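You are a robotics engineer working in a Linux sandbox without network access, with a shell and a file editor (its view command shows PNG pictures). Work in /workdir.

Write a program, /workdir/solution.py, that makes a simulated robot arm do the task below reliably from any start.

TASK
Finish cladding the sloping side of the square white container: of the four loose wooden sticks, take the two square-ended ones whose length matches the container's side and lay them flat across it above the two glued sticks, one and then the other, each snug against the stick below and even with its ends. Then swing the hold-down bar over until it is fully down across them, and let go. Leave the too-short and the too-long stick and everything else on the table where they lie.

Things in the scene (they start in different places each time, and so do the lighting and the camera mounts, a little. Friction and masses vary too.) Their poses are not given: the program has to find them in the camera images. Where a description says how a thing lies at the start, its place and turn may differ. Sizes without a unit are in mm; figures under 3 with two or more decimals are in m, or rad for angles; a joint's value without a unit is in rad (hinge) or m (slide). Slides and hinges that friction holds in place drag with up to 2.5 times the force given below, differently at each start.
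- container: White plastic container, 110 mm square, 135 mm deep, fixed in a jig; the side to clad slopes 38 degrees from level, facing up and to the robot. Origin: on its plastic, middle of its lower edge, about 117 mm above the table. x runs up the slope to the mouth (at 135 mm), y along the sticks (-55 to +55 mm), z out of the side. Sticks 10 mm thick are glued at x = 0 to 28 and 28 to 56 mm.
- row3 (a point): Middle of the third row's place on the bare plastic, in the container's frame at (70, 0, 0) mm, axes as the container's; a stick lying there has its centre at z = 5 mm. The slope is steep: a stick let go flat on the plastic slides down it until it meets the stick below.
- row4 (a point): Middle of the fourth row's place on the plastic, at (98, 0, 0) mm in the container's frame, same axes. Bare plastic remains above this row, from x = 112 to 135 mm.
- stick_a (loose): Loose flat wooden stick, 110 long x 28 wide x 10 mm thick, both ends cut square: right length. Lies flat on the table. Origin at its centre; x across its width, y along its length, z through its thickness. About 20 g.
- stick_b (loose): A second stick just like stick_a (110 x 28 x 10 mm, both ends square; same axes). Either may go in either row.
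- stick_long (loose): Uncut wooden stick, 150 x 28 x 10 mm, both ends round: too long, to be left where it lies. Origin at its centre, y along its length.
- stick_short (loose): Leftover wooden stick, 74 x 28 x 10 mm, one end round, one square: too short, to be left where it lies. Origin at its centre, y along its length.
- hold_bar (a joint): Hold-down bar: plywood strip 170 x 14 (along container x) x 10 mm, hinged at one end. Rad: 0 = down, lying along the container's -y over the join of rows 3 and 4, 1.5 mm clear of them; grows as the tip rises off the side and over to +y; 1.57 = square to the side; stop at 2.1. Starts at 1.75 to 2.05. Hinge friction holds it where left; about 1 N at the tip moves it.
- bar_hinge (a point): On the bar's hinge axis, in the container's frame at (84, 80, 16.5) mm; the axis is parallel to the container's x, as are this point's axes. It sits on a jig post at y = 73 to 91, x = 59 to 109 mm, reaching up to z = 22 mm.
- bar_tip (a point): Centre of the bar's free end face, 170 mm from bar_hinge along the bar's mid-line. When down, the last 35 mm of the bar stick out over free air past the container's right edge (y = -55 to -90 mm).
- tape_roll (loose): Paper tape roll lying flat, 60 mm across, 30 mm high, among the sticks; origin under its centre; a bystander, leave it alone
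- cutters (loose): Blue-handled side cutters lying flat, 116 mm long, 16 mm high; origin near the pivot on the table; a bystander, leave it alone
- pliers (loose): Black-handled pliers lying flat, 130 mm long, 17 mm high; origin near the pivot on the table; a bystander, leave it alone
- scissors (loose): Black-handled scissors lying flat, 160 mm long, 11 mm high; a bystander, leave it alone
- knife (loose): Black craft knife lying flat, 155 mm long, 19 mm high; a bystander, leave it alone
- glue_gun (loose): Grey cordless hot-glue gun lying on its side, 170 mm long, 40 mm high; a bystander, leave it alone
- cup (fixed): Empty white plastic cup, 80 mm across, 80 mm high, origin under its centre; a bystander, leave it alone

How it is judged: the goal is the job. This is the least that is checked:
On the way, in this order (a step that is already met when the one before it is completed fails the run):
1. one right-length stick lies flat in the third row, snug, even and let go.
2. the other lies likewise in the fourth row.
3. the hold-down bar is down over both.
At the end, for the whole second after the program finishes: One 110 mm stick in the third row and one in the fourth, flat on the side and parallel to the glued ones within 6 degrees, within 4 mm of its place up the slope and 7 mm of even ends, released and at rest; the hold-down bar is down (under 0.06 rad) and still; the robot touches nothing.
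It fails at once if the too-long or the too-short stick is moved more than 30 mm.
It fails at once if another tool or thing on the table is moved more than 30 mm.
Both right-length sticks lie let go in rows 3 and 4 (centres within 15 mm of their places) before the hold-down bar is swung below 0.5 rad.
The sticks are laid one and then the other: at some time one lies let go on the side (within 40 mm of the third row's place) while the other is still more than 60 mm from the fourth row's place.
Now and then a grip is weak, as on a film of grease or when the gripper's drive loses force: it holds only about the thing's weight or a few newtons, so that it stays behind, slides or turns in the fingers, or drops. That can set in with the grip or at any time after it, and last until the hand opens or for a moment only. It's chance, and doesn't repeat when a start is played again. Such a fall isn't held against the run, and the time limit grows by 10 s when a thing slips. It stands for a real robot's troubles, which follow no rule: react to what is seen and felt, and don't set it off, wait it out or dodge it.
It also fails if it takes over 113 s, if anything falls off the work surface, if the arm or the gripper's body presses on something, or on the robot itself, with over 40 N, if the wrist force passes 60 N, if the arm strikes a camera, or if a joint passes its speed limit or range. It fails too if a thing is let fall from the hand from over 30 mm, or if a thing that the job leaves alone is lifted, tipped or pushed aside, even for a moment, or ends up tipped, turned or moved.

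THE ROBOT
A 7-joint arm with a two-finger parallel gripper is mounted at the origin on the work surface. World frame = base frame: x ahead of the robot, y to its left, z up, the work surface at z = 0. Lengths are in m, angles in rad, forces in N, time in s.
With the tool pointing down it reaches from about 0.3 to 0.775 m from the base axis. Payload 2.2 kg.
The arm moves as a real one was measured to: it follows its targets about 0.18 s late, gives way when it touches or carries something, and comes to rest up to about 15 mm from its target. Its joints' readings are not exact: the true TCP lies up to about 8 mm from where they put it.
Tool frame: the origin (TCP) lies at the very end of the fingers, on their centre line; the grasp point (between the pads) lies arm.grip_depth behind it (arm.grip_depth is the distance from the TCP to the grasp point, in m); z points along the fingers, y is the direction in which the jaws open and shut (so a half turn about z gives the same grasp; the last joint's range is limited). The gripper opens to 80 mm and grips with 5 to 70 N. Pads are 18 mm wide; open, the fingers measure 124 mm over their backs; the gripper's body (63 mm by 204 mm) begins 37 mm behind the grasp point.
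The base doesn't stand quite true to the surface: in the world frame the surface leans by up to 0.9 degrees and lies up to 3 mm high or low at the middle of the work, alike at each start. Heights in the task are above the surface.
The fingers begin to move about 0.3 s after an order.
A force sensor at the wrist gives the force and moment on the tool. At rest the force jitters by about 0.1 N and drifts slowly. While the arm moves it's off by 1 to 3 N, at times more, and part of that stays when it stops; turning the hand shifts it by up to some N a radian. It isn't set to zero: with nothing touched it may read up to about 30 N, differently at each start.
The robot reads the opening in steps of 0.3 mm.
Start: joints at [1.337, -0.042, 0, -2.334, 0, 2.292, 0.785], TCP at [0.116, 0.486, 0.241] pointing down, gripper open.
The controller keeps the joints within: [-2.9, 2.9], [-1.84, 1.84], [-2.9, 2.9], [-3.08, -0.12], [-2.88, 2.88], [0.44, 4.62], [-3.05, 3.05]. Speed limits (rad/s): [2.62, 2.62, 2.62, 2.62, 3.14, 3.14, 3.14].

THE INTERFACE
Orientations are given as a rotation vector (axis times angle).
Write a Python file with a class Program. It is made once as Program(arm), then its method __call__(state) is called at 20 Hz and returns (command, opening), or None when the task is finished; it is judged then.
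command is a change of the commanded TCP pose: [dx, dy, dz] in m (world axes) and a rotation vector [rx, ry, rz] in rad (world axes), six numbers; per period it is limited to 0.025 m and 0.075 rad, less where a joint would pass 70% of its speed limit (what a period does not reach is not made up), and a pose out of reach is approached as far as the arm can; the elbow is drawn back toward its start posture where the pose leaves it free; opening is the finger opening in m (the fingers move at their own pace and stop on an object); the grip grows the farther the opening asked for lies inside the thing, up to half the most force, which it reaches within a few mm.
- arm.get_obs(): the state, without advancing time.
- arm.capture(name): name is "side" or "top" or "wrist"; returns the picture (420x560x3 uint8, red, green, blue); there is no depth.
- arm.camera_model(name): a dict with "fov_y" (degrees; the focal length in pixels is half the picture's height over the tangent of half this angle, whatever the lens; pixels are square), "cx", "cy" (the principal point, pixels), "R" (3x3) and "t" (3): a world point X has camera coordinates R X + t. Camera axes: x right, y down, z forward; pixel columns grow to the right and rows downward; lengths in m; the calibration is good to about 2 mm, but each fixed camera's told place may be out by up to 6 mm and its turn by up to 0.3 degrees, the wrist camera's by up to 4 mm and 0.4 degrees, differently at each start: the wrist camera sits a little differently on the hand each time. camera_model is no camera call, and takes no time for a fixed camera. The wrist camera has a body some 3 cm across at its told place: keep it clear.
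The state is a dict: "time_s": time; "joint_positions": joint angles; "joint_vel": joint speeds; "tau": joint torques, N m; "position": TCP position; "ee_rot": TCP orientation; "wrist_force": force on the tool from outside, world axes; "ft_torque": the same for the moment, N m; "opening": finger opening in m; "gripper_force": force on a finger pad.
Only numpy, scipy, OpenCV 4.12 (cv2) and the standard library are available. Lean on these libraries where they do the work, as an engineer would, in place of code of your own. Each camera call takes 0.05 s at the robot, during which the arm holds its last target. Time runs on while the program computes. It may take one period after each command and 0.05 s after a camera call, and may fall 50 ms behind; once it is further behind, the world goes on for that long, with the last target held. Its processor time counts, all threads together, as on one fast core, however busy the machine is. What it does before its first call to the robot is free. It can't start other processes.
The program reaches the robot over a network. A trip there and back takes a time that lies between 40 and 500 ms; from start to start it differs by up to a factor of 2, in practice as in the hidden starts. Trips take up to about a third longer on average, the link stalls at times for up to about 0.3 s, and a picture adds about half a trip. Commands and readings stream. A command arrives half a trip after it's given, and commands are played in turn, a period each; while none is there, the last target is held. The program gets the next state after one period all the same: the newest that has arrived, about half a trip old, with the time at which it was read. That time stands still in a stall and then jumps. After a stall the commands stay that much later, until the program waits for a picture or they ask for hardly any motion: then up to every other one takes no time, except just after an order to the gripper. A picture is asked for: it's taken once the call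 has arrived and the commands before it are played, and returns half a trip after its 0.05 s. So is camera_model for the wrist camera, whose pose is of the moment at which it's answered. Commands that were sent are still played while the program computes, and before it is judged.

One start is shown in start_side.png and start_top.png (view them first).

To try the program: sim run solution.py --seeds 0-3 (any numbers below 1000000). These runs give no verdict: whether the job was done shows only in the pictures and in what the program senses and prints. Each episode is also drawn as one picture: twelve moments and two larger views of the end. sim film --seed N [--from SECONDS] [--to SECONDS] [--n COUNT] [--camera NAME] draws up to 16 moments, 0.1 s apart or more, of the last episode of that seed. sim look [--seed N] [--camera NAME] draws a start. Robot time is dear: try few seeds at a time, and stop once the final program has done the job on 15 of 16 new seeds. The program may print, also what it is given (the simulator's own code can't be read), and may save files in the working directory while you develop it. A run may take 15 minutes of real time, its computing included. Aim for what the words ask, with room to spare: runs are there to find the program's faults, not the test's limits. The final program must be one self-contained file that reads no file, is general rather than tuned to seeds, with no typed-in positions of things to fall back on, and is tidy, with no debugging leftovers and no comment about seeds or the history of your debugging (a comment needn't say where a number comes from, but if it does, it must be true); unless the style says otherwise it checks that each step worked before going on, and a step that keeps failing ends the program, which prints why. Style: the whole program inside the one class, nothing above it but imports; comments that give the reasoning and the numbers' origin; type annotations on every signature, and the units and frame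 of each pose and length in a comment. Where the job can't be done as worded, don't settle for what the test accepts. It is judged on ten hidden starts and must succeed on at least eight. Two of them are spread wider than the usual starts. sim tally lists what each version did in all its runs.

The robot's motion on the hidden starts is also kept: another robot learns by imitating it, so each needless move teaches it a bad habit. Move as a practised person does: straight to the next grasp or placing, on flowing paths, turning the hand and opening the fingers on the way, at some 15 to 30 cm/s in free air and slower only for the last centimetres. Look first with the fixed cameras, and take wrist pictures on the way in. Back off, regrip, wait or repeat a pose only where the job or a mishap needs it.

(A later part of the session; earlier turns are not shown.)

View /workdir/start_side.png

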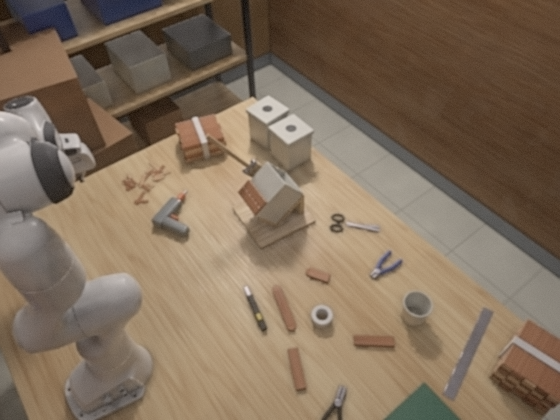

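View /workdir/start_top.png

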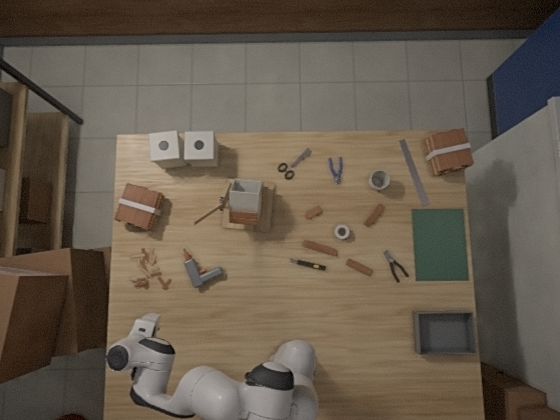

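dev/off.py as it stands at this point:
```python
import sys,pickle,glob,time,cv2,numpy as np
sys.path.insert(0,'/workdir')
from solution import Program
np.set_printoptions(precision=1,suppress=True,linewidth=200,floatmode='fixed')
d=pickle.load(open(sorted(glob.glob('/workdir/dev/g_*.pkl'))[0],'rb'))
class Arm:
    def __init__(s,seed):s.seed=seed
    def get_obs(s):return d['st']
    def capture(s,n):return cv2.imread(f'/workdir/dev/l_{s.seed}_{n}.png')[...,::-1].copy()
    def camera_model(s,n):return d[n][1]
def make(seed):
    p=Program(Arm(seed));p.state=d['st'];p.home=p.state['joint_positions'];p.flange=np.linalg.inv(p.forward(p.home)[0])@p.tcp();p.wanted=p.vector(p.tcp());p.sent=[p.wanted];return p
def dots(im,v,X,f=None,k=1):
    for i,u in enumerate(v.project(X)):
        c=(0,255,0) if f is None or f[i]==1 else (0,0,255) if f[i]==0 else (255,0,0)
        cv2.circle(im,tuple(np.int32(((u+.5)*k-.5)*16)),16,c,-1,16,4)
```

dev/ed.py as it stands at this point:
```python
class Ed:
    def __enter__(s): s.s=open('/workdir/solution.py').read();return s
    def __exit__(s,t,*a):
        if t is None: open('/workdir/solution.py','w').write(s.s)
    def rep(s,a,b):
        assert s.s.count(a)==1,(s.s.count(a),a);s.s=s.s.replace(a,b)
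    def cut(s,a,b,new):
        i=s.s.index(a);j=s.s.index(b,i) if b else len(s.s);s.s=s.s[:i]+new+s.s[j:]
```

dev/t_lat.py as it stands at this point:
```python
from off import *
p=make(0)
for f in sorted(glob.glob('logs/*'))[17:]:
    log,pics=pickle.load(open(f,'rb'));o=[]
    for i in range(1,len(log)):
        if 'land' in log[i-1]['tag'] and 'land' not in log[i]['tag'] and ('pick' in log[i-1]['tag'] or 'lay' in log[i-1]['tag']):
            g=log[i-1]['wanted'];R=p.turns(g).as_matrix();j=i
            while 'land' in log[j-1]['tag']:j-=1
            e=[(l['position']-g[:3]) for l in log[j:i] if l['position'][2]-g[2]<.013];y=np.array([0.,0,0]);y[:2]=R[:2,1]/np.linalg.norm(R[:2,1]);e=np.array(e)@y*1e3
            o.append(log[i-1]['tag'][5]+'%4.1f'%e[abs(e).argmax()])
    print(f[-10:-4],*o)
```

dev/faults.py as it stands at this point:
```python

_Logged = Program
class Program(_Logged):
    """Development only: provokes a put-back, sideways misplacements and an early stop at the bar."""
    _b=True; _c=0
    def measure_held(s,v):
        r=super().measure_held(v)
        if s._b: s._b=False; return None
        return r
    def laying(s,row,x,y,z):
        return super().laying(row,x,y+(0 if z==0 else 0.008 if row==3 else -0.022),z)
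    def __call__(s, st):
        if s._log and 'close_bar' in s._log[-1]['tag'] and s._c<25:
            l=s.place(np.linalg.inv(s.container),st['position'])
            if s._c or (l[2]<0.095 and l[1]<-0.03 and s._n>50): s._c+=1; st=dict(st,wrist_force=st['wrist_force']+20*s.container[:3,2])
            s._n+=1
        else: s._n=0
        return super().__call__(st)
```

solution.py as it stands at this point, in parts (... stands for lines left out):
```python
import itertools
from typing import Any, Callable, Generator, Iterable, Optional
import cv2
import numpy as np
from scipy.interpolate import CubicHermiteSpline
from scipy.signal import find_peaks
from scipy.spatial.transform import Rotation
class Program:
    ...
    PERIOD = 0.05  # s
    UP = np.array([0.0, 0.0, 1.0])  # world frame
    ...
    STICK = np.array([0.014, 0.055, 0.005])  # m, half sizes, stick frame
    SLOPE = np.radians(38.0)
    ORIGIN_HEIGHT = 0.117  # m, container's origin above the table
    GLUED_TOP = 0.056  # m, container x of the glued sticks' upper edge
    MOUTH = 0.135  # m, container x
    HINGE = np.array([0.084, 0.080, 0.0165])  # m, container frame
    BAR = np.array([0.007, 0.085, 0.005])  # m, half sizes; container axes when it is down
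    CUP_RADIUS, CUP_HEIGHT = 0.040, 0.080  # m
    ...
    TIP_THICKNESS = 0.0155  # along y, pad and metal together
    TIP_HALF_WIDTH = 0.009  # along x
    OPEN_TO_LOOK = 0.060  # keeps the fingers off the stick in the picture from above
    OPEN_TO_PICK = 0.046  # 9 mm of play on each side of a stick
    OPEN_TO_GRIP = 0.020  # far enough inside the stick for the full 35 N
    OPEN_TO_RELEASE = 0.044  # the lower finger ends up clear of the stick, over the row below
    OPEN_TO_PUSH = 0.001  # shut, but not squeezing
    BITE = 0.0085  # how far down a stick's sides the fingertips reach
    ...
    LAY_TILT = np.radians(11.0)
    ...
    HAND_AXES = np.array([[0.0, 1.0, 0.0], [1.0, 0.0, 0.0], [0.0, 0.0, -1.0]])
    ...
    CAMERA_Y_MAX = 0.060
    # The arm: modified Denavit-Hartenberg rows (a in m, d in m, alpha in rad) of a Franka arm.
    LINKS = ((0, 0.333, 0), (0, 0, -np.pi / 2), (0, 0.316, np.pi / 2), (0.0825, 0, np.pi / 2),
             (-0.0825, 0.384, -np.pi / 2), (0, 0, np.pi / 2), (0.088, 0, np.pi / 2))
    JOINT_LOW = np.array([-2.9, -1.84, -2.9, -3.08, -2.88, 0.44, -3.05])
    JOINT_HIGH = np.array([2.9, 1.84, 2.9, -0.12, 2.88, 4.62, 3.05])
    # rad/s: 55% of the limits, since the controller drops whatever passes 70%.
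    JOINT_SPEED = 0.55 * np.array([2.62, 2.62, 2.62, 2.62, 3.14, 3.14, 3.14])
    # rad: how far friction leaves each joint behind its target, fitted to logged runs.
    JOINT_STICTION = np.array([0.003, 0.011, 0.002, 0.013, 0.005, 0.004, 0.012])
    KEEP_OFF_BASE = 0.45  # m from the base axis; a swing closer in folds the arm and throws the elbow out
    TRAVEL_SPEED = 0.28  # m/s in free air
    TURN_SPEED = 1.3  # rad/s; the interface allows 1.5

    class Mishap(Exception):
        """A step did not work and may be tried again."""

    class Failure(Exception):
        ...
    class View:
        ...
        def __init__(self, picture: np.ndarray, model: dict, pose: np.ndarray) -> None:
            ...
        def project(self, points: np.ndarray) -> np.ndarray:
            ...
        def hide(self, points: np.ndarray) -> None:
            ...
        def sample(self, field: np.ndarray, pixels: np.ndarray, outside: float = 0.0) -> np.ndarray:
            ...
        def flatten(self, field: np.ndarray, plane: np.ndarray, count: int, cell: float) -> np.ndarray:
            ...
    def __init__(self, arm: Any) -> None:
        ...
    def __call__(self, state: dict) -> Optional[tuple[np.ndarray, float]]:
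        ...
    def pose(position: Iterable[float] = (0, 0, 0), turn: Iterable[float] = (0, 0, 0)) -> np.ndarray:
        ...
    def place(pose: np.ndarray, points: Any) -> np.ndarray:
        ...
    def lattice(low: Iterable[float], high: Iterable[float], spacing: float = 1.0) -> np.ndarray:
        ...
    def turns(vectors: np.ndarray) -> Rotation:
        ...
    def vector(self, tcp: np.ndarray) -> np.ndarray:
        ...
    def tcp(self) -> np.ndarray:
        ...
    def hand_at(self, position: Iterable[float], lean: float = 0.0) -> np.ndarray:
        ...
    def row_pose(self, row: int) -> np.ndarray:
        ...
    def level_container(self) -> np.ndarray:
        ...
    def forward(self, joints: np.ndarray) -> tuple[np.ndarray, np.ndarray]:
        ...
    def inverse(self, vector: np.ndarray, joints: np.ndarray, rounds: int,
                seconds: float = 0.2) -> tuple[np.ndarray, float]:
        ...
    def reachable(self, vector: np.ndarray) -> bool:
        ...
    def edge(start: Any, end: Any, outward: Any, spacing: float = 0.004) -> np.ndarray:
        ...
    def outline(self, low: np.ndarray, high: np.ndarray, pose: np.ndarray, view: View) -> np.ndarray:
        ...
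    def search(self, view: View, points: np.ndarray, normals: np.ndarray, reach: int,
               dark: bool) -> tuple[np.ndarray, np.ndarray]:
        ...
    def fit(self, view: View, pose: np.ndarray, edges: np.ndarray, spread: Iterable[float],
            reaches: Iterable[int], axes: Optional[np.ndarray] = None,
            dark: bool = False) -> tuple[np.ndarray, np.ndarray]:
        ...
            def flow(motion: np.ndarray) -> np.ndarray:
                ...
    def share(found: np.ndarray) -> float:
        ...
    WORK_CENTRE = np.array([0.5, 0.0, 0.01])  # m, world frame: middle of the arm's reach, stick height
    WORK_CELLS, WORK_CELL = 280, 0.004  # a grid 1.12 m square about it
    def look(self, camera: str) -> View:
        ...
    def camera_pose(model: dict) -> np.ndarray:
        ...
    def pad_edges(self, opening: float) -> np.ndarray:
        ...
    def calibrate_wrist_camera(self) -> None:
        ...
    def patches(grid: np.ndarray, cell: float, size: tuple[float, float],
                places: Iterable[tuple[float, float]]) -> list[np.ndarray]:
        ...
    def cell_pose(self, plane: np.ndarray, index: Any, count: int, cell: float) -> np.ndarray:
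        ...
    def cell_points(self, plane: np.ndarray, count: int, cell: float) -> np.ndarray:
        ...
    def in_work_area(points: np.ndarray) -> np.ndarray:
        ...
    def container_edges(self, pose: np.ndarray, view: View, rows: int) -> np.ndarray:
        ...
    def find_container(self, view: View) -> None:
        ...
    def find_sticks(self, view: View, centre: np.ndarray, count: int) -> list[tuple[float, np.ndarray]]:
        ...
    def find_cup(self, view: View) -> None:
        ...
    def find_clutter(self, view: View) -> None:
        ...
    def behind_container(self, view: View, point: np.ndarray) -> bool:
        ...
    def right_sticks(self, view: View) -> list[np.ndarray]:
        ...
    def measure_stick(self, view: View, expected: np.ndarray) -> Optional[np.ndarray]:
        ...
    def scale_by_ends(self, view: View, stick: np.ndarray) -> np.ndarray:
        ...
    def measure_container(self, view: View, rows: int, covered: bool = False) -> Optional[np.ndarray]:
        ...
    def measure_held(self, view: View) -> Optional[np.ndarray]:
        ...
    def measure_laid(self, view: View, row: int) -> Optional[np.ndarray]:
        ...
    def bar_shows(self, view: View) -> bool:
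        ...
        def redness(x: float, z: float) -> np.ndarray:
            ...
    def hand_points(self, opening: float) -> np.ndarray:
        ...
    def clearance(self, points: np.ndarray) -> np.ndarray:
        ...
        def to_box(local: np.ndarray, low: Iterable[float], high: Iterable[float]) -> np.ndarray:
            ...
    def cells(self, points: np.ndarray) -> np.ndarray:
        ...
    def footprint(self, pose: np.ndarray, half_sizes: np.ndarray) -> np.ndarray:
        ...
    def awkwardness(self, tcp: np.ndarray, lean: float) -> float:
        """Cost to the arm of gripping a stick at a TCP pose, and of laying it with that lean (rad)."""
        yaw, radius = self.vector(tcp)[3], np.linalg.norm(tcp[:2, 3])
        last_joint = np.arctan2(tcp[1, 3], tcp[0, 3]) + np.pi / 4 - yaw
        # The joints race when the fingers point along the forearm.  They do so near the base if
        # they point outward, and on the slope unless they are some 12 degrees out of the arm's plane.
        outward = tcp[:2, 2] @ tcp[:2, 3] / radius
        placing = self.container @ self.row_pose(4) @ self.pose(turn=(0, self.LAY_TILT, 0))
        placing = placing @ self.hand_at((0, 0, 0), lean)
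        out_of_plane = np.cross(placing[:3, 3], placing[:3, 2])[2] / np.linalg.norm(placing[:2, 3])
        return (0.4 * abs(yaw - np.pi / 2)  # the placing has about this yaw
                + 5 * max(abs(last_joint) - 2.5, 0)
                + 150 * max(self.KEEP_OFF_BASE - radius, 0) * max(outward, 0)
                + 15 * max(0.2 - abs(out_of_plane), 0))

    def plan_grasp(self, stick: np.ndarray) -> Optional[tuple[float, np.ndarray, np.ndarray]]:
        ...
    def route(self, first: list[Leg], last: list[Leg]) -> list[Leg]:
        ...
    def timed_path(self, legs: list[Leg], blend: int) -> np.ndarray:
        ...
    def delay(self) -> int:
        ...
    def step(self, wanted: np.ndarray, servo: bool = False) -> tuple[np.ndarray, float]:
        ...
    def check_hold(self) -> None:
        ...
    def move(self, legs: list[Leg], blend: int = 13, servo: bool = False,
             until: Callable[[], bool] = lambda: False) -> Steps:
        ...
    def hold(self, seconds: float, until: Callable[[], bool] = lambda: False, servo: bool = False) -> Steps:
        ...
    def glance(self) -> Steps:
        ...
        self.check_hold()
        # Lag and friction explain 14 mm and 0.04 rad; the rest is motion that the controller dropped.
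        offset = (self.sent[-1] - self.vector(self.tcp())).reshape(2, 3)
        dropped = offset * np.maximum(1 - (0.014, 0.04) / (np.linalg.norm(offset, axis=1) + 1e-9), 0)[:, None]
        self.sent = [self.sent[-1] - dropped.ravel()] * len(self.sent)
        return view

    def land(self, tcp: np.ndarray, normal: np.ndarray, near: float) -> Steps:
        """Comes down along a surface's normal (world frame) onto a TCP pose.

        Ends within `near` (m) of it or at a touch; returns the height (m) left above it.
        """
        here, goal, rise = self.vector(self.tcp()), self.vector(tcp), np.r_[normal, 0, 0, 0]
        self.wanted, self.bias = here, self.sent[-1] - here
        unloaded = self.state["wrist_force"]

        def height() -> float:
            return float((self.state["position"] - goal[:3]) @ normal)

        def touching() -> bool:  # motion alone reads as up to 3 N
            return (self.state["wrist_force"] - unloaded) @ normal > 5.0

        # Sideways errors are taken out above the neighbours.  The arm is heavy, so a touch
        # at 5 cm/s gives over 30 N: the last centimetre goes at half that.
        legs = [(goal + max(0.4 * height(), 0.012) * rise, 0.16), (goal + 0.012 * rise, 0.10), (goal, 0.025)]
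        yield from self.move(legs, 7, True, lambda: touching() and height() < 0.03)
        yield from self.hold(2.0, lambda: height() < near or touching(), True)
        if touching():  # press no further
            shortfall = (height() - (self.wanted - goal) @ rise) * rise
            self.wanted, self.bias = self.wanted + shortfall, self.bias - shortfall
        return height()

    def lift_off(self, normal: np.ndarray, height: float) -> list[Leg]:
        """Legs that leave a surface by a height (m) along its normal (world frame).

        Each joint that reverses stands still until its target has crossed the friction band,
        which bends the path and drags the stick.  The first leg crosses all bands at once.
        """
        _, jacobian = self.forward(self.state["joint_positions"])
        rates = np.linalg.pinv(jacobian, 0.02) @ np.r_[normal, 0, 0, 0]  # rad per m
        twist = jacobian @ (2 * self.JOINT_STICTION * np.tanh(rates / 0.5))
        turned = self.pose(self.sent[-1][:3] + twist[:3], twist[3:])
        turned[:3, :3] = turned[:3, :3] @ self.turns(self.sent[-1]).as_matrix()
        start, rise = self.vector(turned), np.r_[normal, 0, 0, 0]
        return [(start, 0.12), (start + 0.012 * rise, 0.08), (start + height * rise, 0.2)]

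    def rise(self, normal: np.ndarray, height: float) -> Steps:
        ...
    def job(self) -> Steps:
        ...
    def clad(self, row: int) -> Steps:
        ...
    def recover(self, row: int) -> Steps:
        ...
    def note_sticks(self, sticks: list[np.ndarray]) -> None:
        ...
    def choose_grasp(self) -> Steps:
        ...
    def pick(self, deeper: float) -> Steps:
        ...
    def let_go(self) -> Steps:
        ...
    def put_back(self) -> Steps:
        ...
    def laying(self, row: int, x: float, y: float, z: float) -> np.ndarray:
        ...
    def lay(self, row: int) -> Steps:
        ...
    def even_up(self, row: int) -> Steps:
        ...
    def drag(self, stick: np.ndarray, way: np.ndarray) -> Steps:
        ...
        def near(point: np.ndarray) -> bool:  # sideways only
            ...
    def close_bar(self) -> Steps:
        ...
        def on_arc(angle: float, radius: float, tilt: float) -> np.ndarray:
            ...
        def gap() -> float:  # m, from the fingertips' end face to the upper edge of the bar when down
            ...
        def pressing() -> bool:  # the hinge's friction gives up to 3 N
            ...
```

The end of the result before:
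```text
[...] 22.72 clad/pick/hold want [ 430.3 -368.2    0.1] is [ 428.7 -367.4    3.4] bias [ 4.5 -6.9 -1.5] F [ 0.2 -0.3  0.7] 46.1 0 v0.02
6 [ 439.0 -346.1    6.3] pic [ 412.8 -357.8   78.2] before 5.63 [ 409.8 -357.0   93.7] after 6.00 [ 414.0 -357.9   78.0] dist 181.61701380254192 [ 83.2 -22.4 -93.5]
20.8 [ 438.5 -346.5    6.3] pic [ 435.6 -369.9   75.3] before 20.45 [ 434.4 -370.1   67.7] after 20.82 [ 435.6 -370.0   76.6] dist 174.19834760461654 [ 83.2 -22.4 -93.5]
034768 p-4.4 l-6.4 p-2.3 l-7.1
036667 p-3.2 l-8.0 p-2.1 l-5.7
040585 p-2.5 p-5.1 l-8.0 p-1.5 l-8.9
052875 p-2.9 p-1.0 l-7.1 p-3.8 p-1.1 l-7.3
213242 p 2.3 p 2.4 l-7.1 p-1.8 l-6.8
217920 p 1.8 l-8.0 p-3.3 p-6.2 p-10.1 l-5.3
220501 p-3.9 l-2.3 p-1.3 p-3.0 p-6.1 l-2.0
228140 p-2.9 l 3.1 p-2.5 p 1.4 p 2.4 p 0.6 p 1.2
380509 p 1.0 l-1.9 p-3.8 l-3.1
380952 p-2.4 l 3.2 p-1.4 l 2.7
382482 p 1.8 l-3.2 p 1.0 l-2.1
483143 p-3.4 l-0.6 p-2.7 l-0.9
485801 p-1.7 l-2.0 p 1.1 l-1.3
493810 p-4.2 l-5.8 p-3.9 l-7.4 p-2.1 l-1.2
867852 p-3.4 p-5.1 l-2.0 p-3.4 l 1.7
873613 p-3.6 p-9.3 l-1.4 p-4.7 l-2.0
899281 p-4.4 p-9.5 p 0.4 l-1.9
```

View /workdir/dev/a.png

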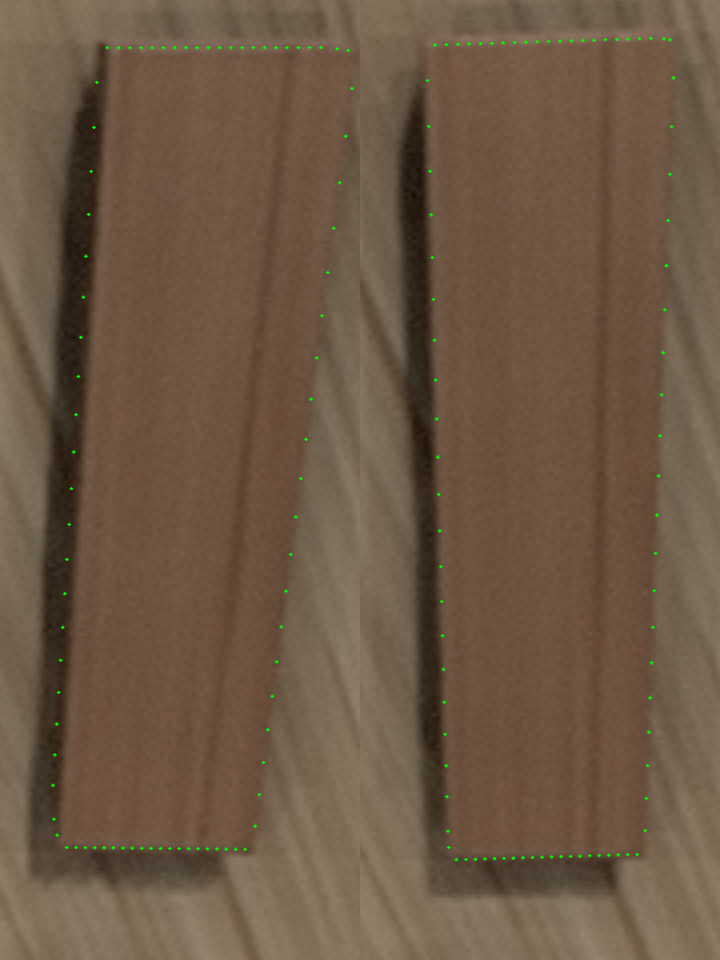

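```bash
cd /workdir/dev; cat > t_bias.py <<'E'
from off import *
p=make(0);D=[]
def twist(a,b): return np.r_[a[:3]-b[:3],(p.turns(a)*p.turns(b).inv()).as_rotvec()]
for f in sorted(glob.glob('logs/*'))[17:]:
    log,pics=pickle.load(open(f,'rb'))
    for i in range(1,len(log)):
        if 'land' in log[i-1]['tag'] and 'land' not in log[i]['tag'] and any(k in log[i-1]['tag'] for k in('pick','lay','put_back')):
            j=i
            while 'land' in log[j-1]['tag']:j-=1
            a,b=log[j+2],log[i+4];q=a['joint_positions'];_,J=p.forward(q)
            b0=twist(log[j]['sent'],log[j]['wanted']);b1=twist(b['sent'],p.vector(p.pose(b['position'],b['ee_rot'])))
            dq=np.linalg.pinv(J,.02)@np.r_[0,0,-1,0,0,0];prev=log[j-1]['joint_positions']-log[j-6]['joint_positions']
            D.append((f[-10:-4],log[i-1]['tag'][5:8],J,dq,b0,b1,q,a['joint_positions']-log[j-1]['joint_positions']))
pickle.dump(D,open('bias.pkl','wb'))
E={}
for n,k,J,dq,b0,b1,q,last in D:
    S=p.JOINT_STICTION;w=np.tanh(dq/.5);pure=J@(S*w);e=np.clip(np.linalg.pinv(J,.02)@b0,-S,S);ff=b0+J@(abs(w)*(S*np.sign(w)-e));f2=b0+J@(S*w*(1-np.sign(w)*np.tanh(last/.001)))
    print(n,k,'b0',b0[:3]*1e3,'b1',b1[:3]*1e3,'pure',pure[:3]*1e3,'ff',ff[:3]*1e3,'f2',f2[:3]*1e3)
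    for name,x in dict(b0=b0,pure=pure,ff=ff,f2=f2).items():E.setdefault((k,name),[]).append(np.linalg.norm((x-b1)[:2])*1e3)
for k,v in E.items():print(k,len(v),'%.1f %.1f'%(np.mean(v),np.max(v)))
E
python t_bias.py
```

```text
034768 pic b0 [ 4.3 -6.4  4.9] b1 [ 4.9 -6.1 -2.1] pure [ 1.1 -1.2 -3.7] ff [ 3.9 -3.5 -0.7] f2 [ 4.9 -5.9  4.9]
034768 lay b0 [ 8.4 -0.5  0.6] b1 [ 7.0  1.4 -1.4] pure [3.4 1.9 0.1] ff [9.1 0.9 1.6] f2 [8.7 0.2 1.1]
034768 pic b0 [ 6.5 -0.8  2.0] b1 [ 5.7 -1.8 -3.3] pure [ 1.2 -0.3 -3.6] ff [ 6.4 -0.9  0.0] f2 [ 6.5 -0.8  2.0]
034768 lay b0 [8.6 0.6 2.1] b1 [ 7.2  2.7 -1.2] pure [-1.3 -0.8 -6.3] ff [ 6.7  0.2 -0.1] f2 [ 8.0 -1.1  0.9]
036667 pic b0 [ 7.1 -4.4  2.4] b1 [ 6.4 -2.9 -3.6] pure [ 2.8 -1.8 -1.6] ff [ 5.8 -4.9 -0.1] f2 [ 7.1 -4.4  2.4]
036667 lay b0 [6.4 0.7 3.6] b1 [ 6.5  2.2 -0.4] pure [-1.8 -0.2 -7.0] ff [5.0 1.3 0.9] f2 [ 5.7 -1.3  2.0]
036667 pic b0 [ 4.2 -5.8  4.0] b1 [ 4.7 -5.2 -3.0] pure [ 1.0 -0.6 -4.3] ff [ 6.0 -5.7  3.8] f2 [ 5.3 -5.8  4.3]
036667 lay b0 [7.6 0.1 3.3] b1 [9.0 0.1 0.8] pure [-2.3  0.3 -7.9] ff [5.2 0.5 0.6] f2 [ 4.9 -0.2  0.0]
040585 pic b0 [ 6.9 -4.5  1.9] b1 [ 6.6 -2.7 -4.4] pure [ 4.0 -2.4 -0.4] ff [ 6.2 -5.0  0.5] f2 [ 6.9 -4.5  1.9]
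040585 pic b0 [ 2.4 -4.0 -0.7] b1 [ 6.3 -3.3 -3.6] pure [ 1.5 -0.7 -2.6] ff [ 4.8 -4.4 -1.2] f2 [ 8.9 -5.1  3.0]
040585 lay b0 [ 7.3 -1.3  3.8] b1 [7.1 1.5 0.2] pure [-2.1  0.0 -7.4] ff [ 5.6 -0.8  1.1] f2 [ 5.8 -0.7  2.2]
040585 pic b0 [ 4.1 -8.3  2.3] b1 [ 4.1 -7.2 -1.9] pure [ 0.8 -1.1 -3.7] ff [ 3.6 -7.7  0.4] f2 [ 4.4 -8.0  2.3]
040585 lay b0 [ 7.2 -1.6  4.2] b1 [ 6.6  1.7 -0.4] pure [-3.2 -0.1 -9.5] ff [ 2.8 -1.8 -2.3] f2 [ 3.0 -1.7 -1.1]
052875 pic b0 [ 5.9 -9.8  5.4] b1 [  7.1 -10.4  -1.6] pure [ 1.0 -1.0 -4.0] ff [ 8.2 -8.7  5.3] f2 [ 6.6 -9.3  5.4]
052875 pic b0 [  5.9 -10.4   3.4] b1 [  5.2 -10.7  -1.4] pure [ 0.4 -0.3 -5.0] ff [  7.4 -11.3   4.1] f2 [  6.6 -10.9   3.8]
052875 lay b0 [10.0 -3.2  0.1] b1 [ 7.7 -1.0 -0.7] pure [ 2.8  1.1 -1.2] ff [10.6 -1.8  1.1] f2 [11.4 -3.7  1.1]
052875 pic b0 [ 8.1 -7.9  3.0] b1 [ 8.7 -5.9 -2.4] pure [ 0.9 -0.2 -4.3] ff [ 8.9 -8.1  3.3] f2 [ 9.0 -8.0  3.4]
052875 pic b0 [ 6.5 -6.9  3.2] b1 [ 8.5 -7.6 -1.5] pure [ 0.5 -0.1 -4.6] ff [ 8.2 -7.2  3.9] f2 [ 8.2 -7.2  3.9]
052875 lay b0 [ 9.6 -0.9  1.8] b1 [ 9.0 -1.8 -0.5] pure [-2.0 -1.2 -7.7] ff [ 6.2 -2.2 -2.3] f2 [ 7.0 -4.1 -2.3]
213242 pic b0 [ 6.4 -3.6  3.6] b1 [ 5.7 -1.5 -3.0] pure [ 3.5 -1.4 -1.8] ff [ 4.9 -4.5 -0.5] f2 [ 6.4 -3.6  3.6]
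213242 pic b0 [ 6.7 -2.8  2.7] b1 [ 5.8 -1.5 -2.0] pure [ 2.8 -1.0 -2.4] ff [ 6.5 -3.9  0.7] f2 [ 6.7 -2.8  2.7]
213242 lay b0 [ 4.6 -1.9  0.6] b1 [ 5.3  0.5 -0.9] pure [3.3 1.9 0.1] ff [ 6.6 -0.8  2.9] f2 [12.8  2.8 10.2]
213242 pic b0 [ 6.6 -4.2  1.7] b1 [ 3.3 -3.9 -4.2] pure [ 3.6 -2.3 -1.2] ff [ 6.0 -4.1  0.5] f2 [ 6.6 -4.2  1.7]
213242 lay b0 [ 3.8 -1.8  0.4] b1 [11.6  1.8 -0.3] pure [-0.5 -0.1 -4.6] ff [ 3.2 -1.3 -0.8] f2 [ 3.9 -2.2  0.5]
217920 pic b0 [ 12.6 -22.7   3.7] b1 [ 13.0 -23.6  -4.8] pure [ 0.2 -1.0 -4.1] ff [ 13.8 -24.1   3.9] f2 [ 13.7 -21.8   3.6]
217920 lay b0 [ 10.1 -18.8  -1.6] b1 [ 20.5 -18.6  -3.0] pure [-2.0 -0.2 -7.6] ff [  6.8 -17.2  -4.9] f2 [ 10.3 -20.1  -1.7]
217920 pic b0 [ 13.9 -21.5  -1.0] b1 [ 14.1 -20.6  -4.3] pure [ 2.2 -1.3 -2.8] ff [ 15.9 -20.3  -0.1] f2 [ 14.1 -21.3  -0.9]
217920 pic b0 [ 12.1 -18.0   0.6] b1 [ 14.2 -19.7  -2.9] pure [ 1.4 -0.1 -4.1] ff [ 13.9 -17.8   1.4] f2 [ 13.5 -17.9   1.2]
217920 pic b0 [ -0.3 -18.5  -0.8] b1 [ 16.0 -21.0  -3.6] pure [ 0.9 -0.0 -4.7] ff [  1.4 -18.6  -0.1] f2 [  1.4 -18.8 -10.1]
217920 lay b0 [  6.3 -21.0   1.9] b1 [ 19.6 -16.6  -3.5] pure [ -3.9   0.2 -10.3] ff [  1.3 -21.1  -9.6] f2 [  4.4 -20.8 -10.9]
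220501 pic b0 [ 6.0 -5.9  4.5] b1 [ 4.4 -3.8 -2.1] pure [ 1.1 -0.5 -4.3] ff [ 6.7 -3.9  1.6] f2 [ 6.6 -5.2  4.6]
220501 lay b0 [6.8 3.3 3.0] b1 [5.2 3.4 0.5] pure [ 0.4  1.4 -3.7] ff [6.9 3.7 3.3] f2 [6.8 3.3 3.1]
220501 pic b0 [ 6.1 -4.8  1.1] b1 [ 4.4 -5.0 -3.2] pure [ 3.2 -2.2 -1.4] ff [ 5.9 -4.9  0.5] f2 [ 6.1 -4.8  1.1]
220501 pic b0 [2.7 3.0 1.0] b1 [ 5.7  2.0 -5.6] pure [ 0.5  1.0 -2.5] ff [ 2.7  3.5 -1.6] f2 [5.8 6.4 3.3]
220501 pic b0 [-3.9 -3.8  3.6] b1 [ 5.6  3.9 -3.9] pure [ 0.7  1.2 -2.5] ff [-2.7 -1.6 -1.5] f2 [-2.5 -1.4 -1.4]
220501 lay b0 [5.7 4.3 4.3] b1 [6.8 3.8 0.7] pure [-3.0 -1.8 -9.7] ff [ 0.3  1.5 -4.2] f2 [-0.0  2.0 -3.2]
228140 pic b0 [ 5.8 -4.4  2.5] b1 [ 3.6 -4.8 -4.0] pure [ 3.7 -2.4 -1.0] ff [ 4.2 -4.9 -0.3] f2 [ 5.8 -4.4  2.5]
228140 lay b0 [7.8 3.0 2.1] b1 [ 3.7  3.5 -0.6] pure [-0.3  0.8 -3.4] ff [7.8 3.0 2.1] f2 [7.8 3.0 2.1]
228140 pic b0 [  8.4 -17.2   2.7] b1 [  9.2 -14.9  -2.3] pure [ 1.7 -0.3 -3.3] ff [ 10.1 -17.4   3.3] f2 [ 10.1 -17.4   3.3]
228140 pic b0 [  9.4 -11.1  -2.8] b1 [  6.5 -11.9  -5.7] pure [ 3.1  2.9 -0.5] ff [  9.3 -11.3  -3.2] f2 [  9.3 -11.1  -2.9]
228140 pic b0 [  9.8 -10.5  -3.1] b1 [  7.2 -11.8  -5.3] pure [ 3.9  2.7 -0.2] ff [ 11.4 -10.8  -2.3] f2 [  9.8 -10.5  -3.1]
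228140 pic b0 [  1.6 -16.8   3.5] b1 [  7.3 -10.7  -6.0] pure [ 3.9  2.6 -0.3] ff [  9.1 -10.4   3.2] f2 [  7.6 -10.7   2.3]
228140 pic b0 [  1.8 -16.3   2.2] b1 [  5.5 -11.6  -7.7] pure [ 3.7  2.6 -0.4] ff [ 8.4 -9.4  1.7] f2 [  7.7 -10.2   1.0]
380509 pic b0 [ 4.9 -7.5  0.2] b1 [ 6.6 -5.1 -5.8] pure [ 3.0 -1.3 -1.5] ff [ 6.6 -7.5  0.1] f2 [ 5.9 -7.6  0.3]
380509 lay b0 [ 8.4 -0.9  2.0] b1 [ 5.9  2.1 -0.0] pure [-0.4  1.9 -2.8] ff [ 8.4 -0.9  2.0] f2 [ 8.4 -0.9  1.8]
380509 pic b0 [ 7.2 -1.9 -1.0] b1 [ 5.0 -1.8 -4.3] pure [ 5.0 -0.4  0.4] ff [ 7.2 -1.9 -1.0] f2 [ 7.2 -1.9 -1.0]
380509 lay b0 [ 8.1 -0.8  1.9] b1 [ 6.7 -2.4  0.7] pure [-1.5  1.9 -4.1] ff [7.3 0.1 1.4] f2 [ 6.9 -0.3  0.8]
380952 pic b0 [ 6.7 -4.0  3.8] b1 [ 6.6 -2.7 -3.6] pure [ 2.1 -1.1 -2.8] ff [ 4.7 -4.4 -1.2] f2 [ 6.7 -4.0  3.8]
380952 lay b0 [6.0 0.8 0.7] b1 [4.9 2.4 0.2] pure [-1.6  0.0 -5.4] ff [ 4.2  0.1 -1.2] f2 [5.8 0.7 0.5]
380952 pic b0 [ 4.8 -6.7  1.0] b1 [ 3.4 -5.9 -5.4] pure [ 3.5 -4.1 -0.1] ff [ 4.8 -6.8  1.0] f2 [ 4.8 -6.7  1.0]
380952 lay b0 [9.1 0.8 2.3] b1 [ 6.1  1.2 -0.6] pure [-3.9 -1.2 -8.6] ff [ 2.0 -2.1 -6.3] f2 [ 2.0 -2.1 -6.3]
382482 pic b0 [ 7.2 -3.6  1.1] b1 [ 4.2 -4.6 -4.2] pure [ 4.9 -1.8 -0.3] ff [ 6.8 -3.9  0.3] f2 [ 7.2 -3.6  1.1]
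382482 lay b0 [7.4 1.5 4.9] b1 [5.6 3.3 1.5] pure [-2.3 -0.2 -8.1] ff [ 4.4  0.1 -0.7] f2 [5.0 0.8 1.9]
382482 pic b0 [ 6.5 -3.4  2.7] b1 [ 6.5 -2.6 -1.5] pure [ 0.4  0.0 -4.6] ff [ 5.1 -3.4 -1.2] f2 [ 7.4 -3.3  2.9]
382482 lay b0 [7.9 1.6 4.6] b1 [6.2 2.3 0.7] pure [ -3.5  -1.5 -10.7] ff [ 1.9 -1.6 -4.4] f2 [ 2.0 -1.6 -4.0]
483143 pic b0 [ 7.3 -3.1  2.4] b1 [ 6.4 -1.4 -3.6] pure [ 1.8 -0.7 -3.1] ff [ 5.9 -3.5 -0.6] f2 [ 7.4 -2.9  2.4]
483143 lay b0 [8.4 1.2 4.0] b1 [-5.7  2.8  5.8] pure [-2.6 -0.9 -8.5] ff [ 4.6 -0.5 -0.8] f2 [ 4.8 -1.0 -0.7]
483143 pic b0 [ 2.9 -7.1  4.1] b1 [ 5.0 -6.3 -2.0] pure [ 1.0 -0.7 -4.3] ff [ 4.4 -6.8  2.7] f2 [ 3.9 -7.4  4.5]
483143 lay b0 [ 6.8 -0.3  4.5] b1 [ 5.6  1.1 -0.1] pure [-3.2 -0.5 -9.7] ff [ 2.0 -0.9 -3.0] f2 [ 2.2 -0.9 -1.4]
485801 pic b0 [  9.1 -17.1  -3.2] b1 [  9.7 -14.5  -7.7] pure [ 3.3 -2.1 -0.4] ff [ 10.8 -17.5  -2.5] f2 [  9.1 -17.1  -3.2]
485801 lay b0 [10.3 -9.1  1.7] b1 [ 10.6 -10.4  -3.2] pure [-1.1 -1.8 -6.5] ff [  8.6 -10.1  -1.6] f2 [  8.8 -11.2  -0.8]
485801 pic b0 [  5.9 -16.0   3.1] b1 [  9.1 -15.4  -2.5] pure [ 0.6 -0.1 -5.1] ff [  7.7 -16.4   3.5] f2 [  7.1 -16.0   3.3]
485801 lay b0 [10.8 -6.8  0.3] b1 [ 9.6 -8.8 -2.2] pure [-0.6 -1.1 -5.9] ff [ 9.7 -7.4 -1.2] f2 [10.6 -9.5 -1.3]
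493810 pic b0 [ 5.3 -3.7  3.1] b1 [ 6.8 -1.9 -3.1] pure [ 2.1 -0.6 -3.3] ff [ 4.1 -2.0 -2.0] f2 [ 5.8 -2.8  3.3]
493810 lay b0 [ 4.3 -1.8  1.0] b1 [ 6.3  0.1 -0.1] pure [ 3.4  1.9 -0.1] ff [ 6.0 -0.8  1.8] f2 [12.8  2.7 11.1]
493810 pic b0 [ 6.7 -2.6  3.5] b1 [ 6.3 -0.7 -1.3] pure [ 2.4 -0.5 -2.9] ff [ 7.3 -3.5  1.7] f2 [ 7.6 -2.7  4.0]
493810 lay b0 [ 2.4 -3.5 -0.7] b1 [10.3  2.4 -0.7] pure [-1.0  0.4 -5.3] ff [ 1.6 -3.2 -3.9] f2 [  0.5  -3.7 -11.9]
493810 pic b0 [ 6.3  0.9 -1.6] b1 [ 4.6 -1.5 -4.6] pure [4.3 2.8 0.0] ff [ 6.2  1.1 -1.6] f2 [ 6.2  1.1 -1.6]
493810 lay b0 [7.8 1.1 4.0] b1 [ 7.7 -1.4 -0.9] pure [ 1.1  0.3 -3.3] ff [7.8 1.1 4.0] f2 [8.1 0.4 4.0]
867852 pic b0 [ 5.8 -3.6  3.5] b1 [ 5.4 -2.2 -4.0] pure [ 2.2 -1.2 -2.8] ff [ 4.4 -3.0 -1.6] f2 [ 5.8 -3.6  3.5]
867852 rec b0 [ 6.0 -5.2  0.7] b1 [ 5.2 -4.4 -3.0] pure [ 1.5 -0.0 -3.4] ff [ 5.4 -3.5 -1.1] f2 [ 6.3 -4.6  0.8]
867852 pic b0 [-0.4 -2.3  7.1] b1 [ 7.7 -3.7 -3.2] pure [ 1.1  0.1 -3.7] ff [-1.8 -1.4 -2.5] f2 [-1.1 -1.7 -2.1]
867852 lay b0 [ 7.7 -0.8  2.7] b1 [7.7 0.4 0.2] pure [-1.8 -1.2 -7.7] ff [ 5.1 -2.6 -0.9] f2 [ 7.2 -4.3  0.8]
867852 pic b0 [ 5.2 -5.4  2.8] b1 [ 4.7 -5.6 -2.9] pure [ 2.3 -1.1 -2.5] ff [ 5.4 -5.2  1.2] f2 [ 5.1 -5.4  2.7]
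867852 lay b0 [7.8 0.4 3.6] b1 [ 2.6 -2.6 -0.9] pure [ -4.2   0.2 -10.2] ff [ 0.5 -0.7 -5.8] f2 [ 0.5 -0.7 -5.7]
873613 pic b0 [ 3.4 -6.9  2.8] b1 [ 2.9 -6.4 -3.5] pure [ 1.0 -2.8 -2.0] ff [ 1.8 -6.2 -0.4] f2 [ 3.4 -6.9  2.8]
873613 rec b0 [ 4.0 -7.3  1.1] b1 [  1.3  -1.6 -11.2] pure [ 1.1 -2.2 -2.5] ff [ 3.7 -7.1  0.5] f2 [ 4.0 -7.3  1.1]
873613 pic b0 [-4.6  3.4  5.3] b1 [ 4.7 -7.6 -3.0] pure [ 1.1 -1.5 -3.0] ff [-2.4  0.4 -0.6] f2 [-2.4  0.5 -0.6]
873613 lay b0 [ 3.6 -1.3 -2.2] b1 [4.5 6.9 1.4] pure [-4.5 -2.3 -8.3] ff [-0.6 -4.2 -7.2] f2 [ 3.6 -1.3 -2.2]
873613 pic b0 [ 4.3 -2.9  7.8] b1 [ 6.7 -4.5 -2.1] pure [ 1.8 -1.0 -3.3] ff [ 2.4 -3.6 -1.2] f2 [ 4.9 -2.2  7.8]
873613 lay b0 [ 3.2 -1.5 -1.3] b1 [11.2  2.5  0.5] pure [-4.3 -1.7 -9.1] ff [-0.9 -3.2 -7.1] f2 [ 3.0 -1.4 -2.3]
899281 pic b0 [ 4.1 -6.7  3.5] b1 [ 3.6 -5.3 -4.1] pure [ 1.3 -2.2 -2.6] ff [ 2.1 -6.0 -0.6] f2 [ 4.2 -6.7  3.5]
899281 rec b0 [ 4.8 -6.6  1.7] b1 [ 4.2 -6.0 -1.8] pure [ 1.3 -1.6 -3.0] ff [ 4.1 -6.2  0.1] f2 [ 4.9 -6.5  1.7]
899281 pic b0 [-5.7  2.4  6.2] b1 [ 6.3 -7.6 -3.7] pure [ 1.2 -1.1 -3.4] ff [-3.3  0.3 -0.6] f2 [-4.4  1.2 -1.6]
899281 pic b0 [ 4.4 -4.0  2.1] b1 [ 4.6 -3.4 -8.0] pure [ 1.3 -0.3 -3.4] ff [ 3.5 -3.7 -1.5] f2 [ 7.4 -4.6  4.2]
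899281 lay b0 [8.0 1.4 2.9] b1 [7.4 4.9 1.0] pure [-0.6  0.7 -5.3] ff [8.0 1.4 2.9] f2 [8.0 1.4 2.9]
('pic', 'b0') 50 3.3 16.5
('pic', 'pure') 50 8.2 26.0
('pic', 'ff') 50 3.1 14.8
('pic', 'f2') 50 2.9 14.8
('lay', 'b0') 33 4.2 14.2
('lay', 'pure') 33 10.1 29.1
('lay', 'ff') 33 5.2 18.8
('lay', 'f2') 33 5.2 15.8
('rec', 'b0') 3 2.8 6.3
('rec', 'pure') 3 3.9 5.7
('rec', 'ff') 3 2.4 6.0
('rec', 'f2') 3 2.8 6.3
```

```bash
cd /workdir && cat > dev/e8.py <<'E'
import sys; sys.path.insert(0,'dev')
from ed import Ed
with Ed() as e:
    e.cut('    # rad: how far friction leaves','    KEEP_OFF_BASE','''    # m: in logged runs, friction left a descending hand this much nearer the base axis than its
    # target, and a rising one as much farther out.
    STICTION = 0.0065
''')
    e.rep('''        self.wanted, self.bias = here, self.sent[-1] - here
        unloaded''','''        self.wanted, self.bias = here, self.sent[-1] - here
        self.bias += max(self.STICTION - self.bias @ self.outward(), 0) * self.outward()  # if it last rose
        unloaded''')
    e.rep('''    def land(self''','''    def outward(self) -> np.ndarray:
        """Change of the hand vector for 1 m straight away from the base axis."""
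        return np.r_[self.wanted[:2] / np.linalg.norm(self.wanted[:2]), 0, 0, 0, 0]

    def land(self''')
    e.cut('''        Each joint that reverses''','''    def rise(''','''        As the joints reverse, friction's offset changes sides.  The first leg makes up for that,
        or the hand would swerve outward.
        """
        start, rise = self.sent[-1] - 1.6 * self.STICTION * self.outward(), np.r_[normal, 0, 0, 0]
        return [(start + 0.005 * rise, 0.12), (start + 0.017 * rise, 0.1), (start + height * rise, 0.2)]

''')
E
python dev/e8.py; sed -i 's/if s._c or (l\[2\]<0.095 and l\[1\]<-0.03 and s._n>50)/if s._c or (l[2]<0.15 and l[1]<0.03 and s._n>50)/; s/s._c<25/s._c<8/' dev/faults.py;  cat solution.py dev/wrap.py dev/faults.py > dev/runfault.py; sim run dev/runfault.py --seeds 25,26 | grep -v " cont "; cd dev; python t_lat.py | tail -2
```

```text
seed 25: ran (65.35 s, 0.28 s of it while the program computed)
  peaks (forces smoothed over 0.04 s; joint_speed as a share of its limit): {'wrist_N': 10.17, 'joint_speed': 0.59}
  printed:
    0.7 GRASP at [426.9, -343.1, 5.0, 0.0, 0.0, -22.3] off -23 lean 0 yaw 68 C [483.5, 238.3, 0.0, 0.0, 0.0, -3.3]
    6.0 stick [439.0, -346.2, 6.4, 0.0, -0.0, -22.9] d [12.4, 1.8, 1.4, 0.0, 0.0, -0.6]
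    7.9 land 1.9s err(tool) [-0.8, 1.2, -4.4, -0.0, 0.1, -0.7] h 4.4 F 0.5
    12.6 held [0.0, -23.8, -3.4] change [-0.7, 1.7, 1.9, -0.4, 0.0, 0.8]
    Row 3: the stick sits askew in the fingers
    18.2 land 1.9s err(tool) [-0.8, 0.6, -2.4, -0.0, 0.1, -0.5] h 2.4 F -0.2
    19.5 GRASP at [439.0, -346.2, 6.4, 0.0, -0.0, -22.9] off -23 lean 0 yaw 67 C [495.6, 235.3, 0.0, 0.0, 0.0, -3.3]
    20.6 stick [438.4, -346.4, 6.1, -0.0, 0.0, -20.7] d [-0.5, -0.5, -0.3, -0.0, -0.0, 2.2]
    22.4 land 1.8s err(tool) [0.2, -0.3, -4.4, 0.2, -0.0, 0.4] h 4.4 F -0.4
    26.8 held [0.0, -23.2, -3.1] change [-0.7, 1.4, 2.2, -0.4, 0.0, 0.8]
    28.2 land 1.4s err(tool) [-2.5, 3.6, -1.7, 0.4, -0.5, -0.1] h 3.1 F -0.1
    29.9 LAID 3 [68.7, 9.1, 5.0, -0.0, -0.0, 0.0]
    Row 3: the stick is -1 mm up the slope and 9 mm across
    31.4 land 1.5s err(tool) [1.3, 0.1, -3.7, 0.8, -0.3, -0.1] h 3.7 F -0.2
    37.2 LAID 3 [68.8, 1.3, 5.0, -0.0, -0.0, -0.2]
    37.2 GRASP at [554.5, -129.4, 5.0, 0.0, 0.0, -84.0] off -23 lean 0 yaw 6 C [495.7, 244.9, 0.0, 0.0, 0.0, -4.5]
    40.0 stick [557.9, -127.7, 7.4, 0.0, -0.0, -85.4] d [-1.4, 3.5, 2.4, 0.0, 0.0, -1.4]
    41.4 land 1.4s err(tool) [0.1, 0.4, -4.3, -0.0, -0.3, -0.1] h 4.3 F -0.6
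    45.0 held [0.0, -21.0, -3.9] change [-0.1, -2.1, -1.2, -2.0, -0.0, -0.0]
    46.2 land 1.2s err(tool) [2.7, 4.3, -0.9, 0.2, -0.2, -0.1] h 2.8 F 0.5
    48.0 LAID 4 [96.8, -19.5, 5.0, 0.0, 0.0, -0.3]
    Row 4: the stick is -1 mm up the slope and -20 mm across
    49.8 land 1.8s err(tool) [-0.3, -0.1, -3.7, 0.4, -0.2, 0.2] h 3.7 F -0.9
    53.4 LAID 4 [96.8, 0.1, 5.0, 0.0, 0.0, -0.6]
    58.3 bar True
    The bar is not down
    63.9 bar True
    log 1799224024450 trip 0.22
seed 26: ran (62.71 s, 0.38 s of it while the program computed)
  peaks (forces smoothed over 0.04 s; joint_speed as a share of its limit): {'wrist_N': 10.54, 'joint_speed': 0.61}
  printed:
    0.6 GRASP at [636.2, -104.6, 5.0, -0.0, 0.0, 7.5] off 0 lean 16 yaw 97 C [485.7, 153.1, 0.0, 0.0, 0.0, 6.5]
    5.6 stick [648.8, -107.4, 7.7, 0.0, 0.0, 6.3] d [12.1, -4.4, 2.7, 0.0, 0.0, -1.2]
    7.2 land 1.5s err(tool) [-0.3, 0.7, -4.5, 0.0, 0.0, -0.1] h 4.2 F 0.2
    10.6 held [0.0, -0.6, -0.2] change [0.2, 2.7, 0.5, 0.1, 0.0, -0.0]
    Row 3: the stick sits askew in the fingers
    15.2 land 1.8s err(tool) [0.4, 1.1, -2.8, 0.0, 0.0, 0.1] h 2.8 F -0.2
    16.4 GRASP at [648.8, -107.4, 7.7, 0.0, 0.0, 6.3] off 0 lean 16 yaw 96 C [498.3, 150.3, 0.0, 0.0, 0.0, 6.5]
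    17.5 stick [648.2, -107.5, 7.9, 0.0, 0.0, 5.4] d [-0.6, 0.0, 0.2, -0.0, -0.0, -0.9]
    19.4 land 1.8s err(tool) [1.1, -0.8, -4.0, 0.1, 0.0, -0.1] h 4.2 F -0.2
    22.8 held [0.0, 0.3, -0.5] change [-0.2, 2.5, 0.8, -0.2, 0.0, 0.3]
    23.9 land 1.1s err(tool) [-1.7, -2.9, -4.9, 0.7, -0.2, -0.1] h 2.4 F -0.6
    25.5 LAID 3 [69.0, 6.5, 5.0, 0.0, -0.0, 0.3]
    Row 3: the stick is -1 mm up the slope and 7 mm across
    27.2 land 1.7s err(tool) [2.3, 0.2, -3.1, 1.3, 0.3, 0.5] h 3.6 F -1.1
    32.1 LAID 3 [68.7, 1.3, 5.0, 0.0, 0.0, -0.2]
    32.1 GRASP at [579.6, -287.8, 5.0, -0.0, -0.0, -179.5] off -36 lean 16 yaw -89 C [494.9, 152.6, 0.0, 0.0, 0.0, 5.5]
    36.2 stick [583.7, -286.8, 7.7, -0.0, -0.0, 177.9] d [-4.0, -1.0, 2.7, -0.0, 0.0, -2.6]
    37.9 land 1.7s err(tool) [1.9, -0.9, -3.7, -0.1, 0.1, -0.1] h 4.1 F 0.1
    43.0 held [0.0, -35.6, -1.1] change [0.7, -0.4, 3.5, 1.3, 0.0, -1.8]
    44.1 land 1.1s err(tool) [-1.2, -1.9, -2.2, 0.4, -0.1, 0.0] h 0.8 F 0.1
    45.7 LAID 4 [97.4, -22.2, 5.0, -0.0, -0.0, 0.0]
    Row 4: the stick is -1 mm up the slope and -22 mm across
    47.1 land 1.4s err(tool) [-0.8, -0.5, -3.5, 0.7, 0.3, 0.3] h 3.2 F -0.6
    50.7 LAID 4 [97.4, -1.2, 5.0, 0.0, 0.0, 0.2]
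    55.8 bar True
    The bar is not down
    61.3 bar True
    log 1799224025504 trip 0.17
seed 25 drawn, picture: /workdir/pics/film_40_25.png
seed 26 drawn, picture: /workdir/pics/film_40_26.png
2 run
024450 p-4.3 p-6.0 l-3.4 p 0.3 l 6.6
025504 p-4.9 p-5.4 l-4.4 p 3.5 l-2.4
```

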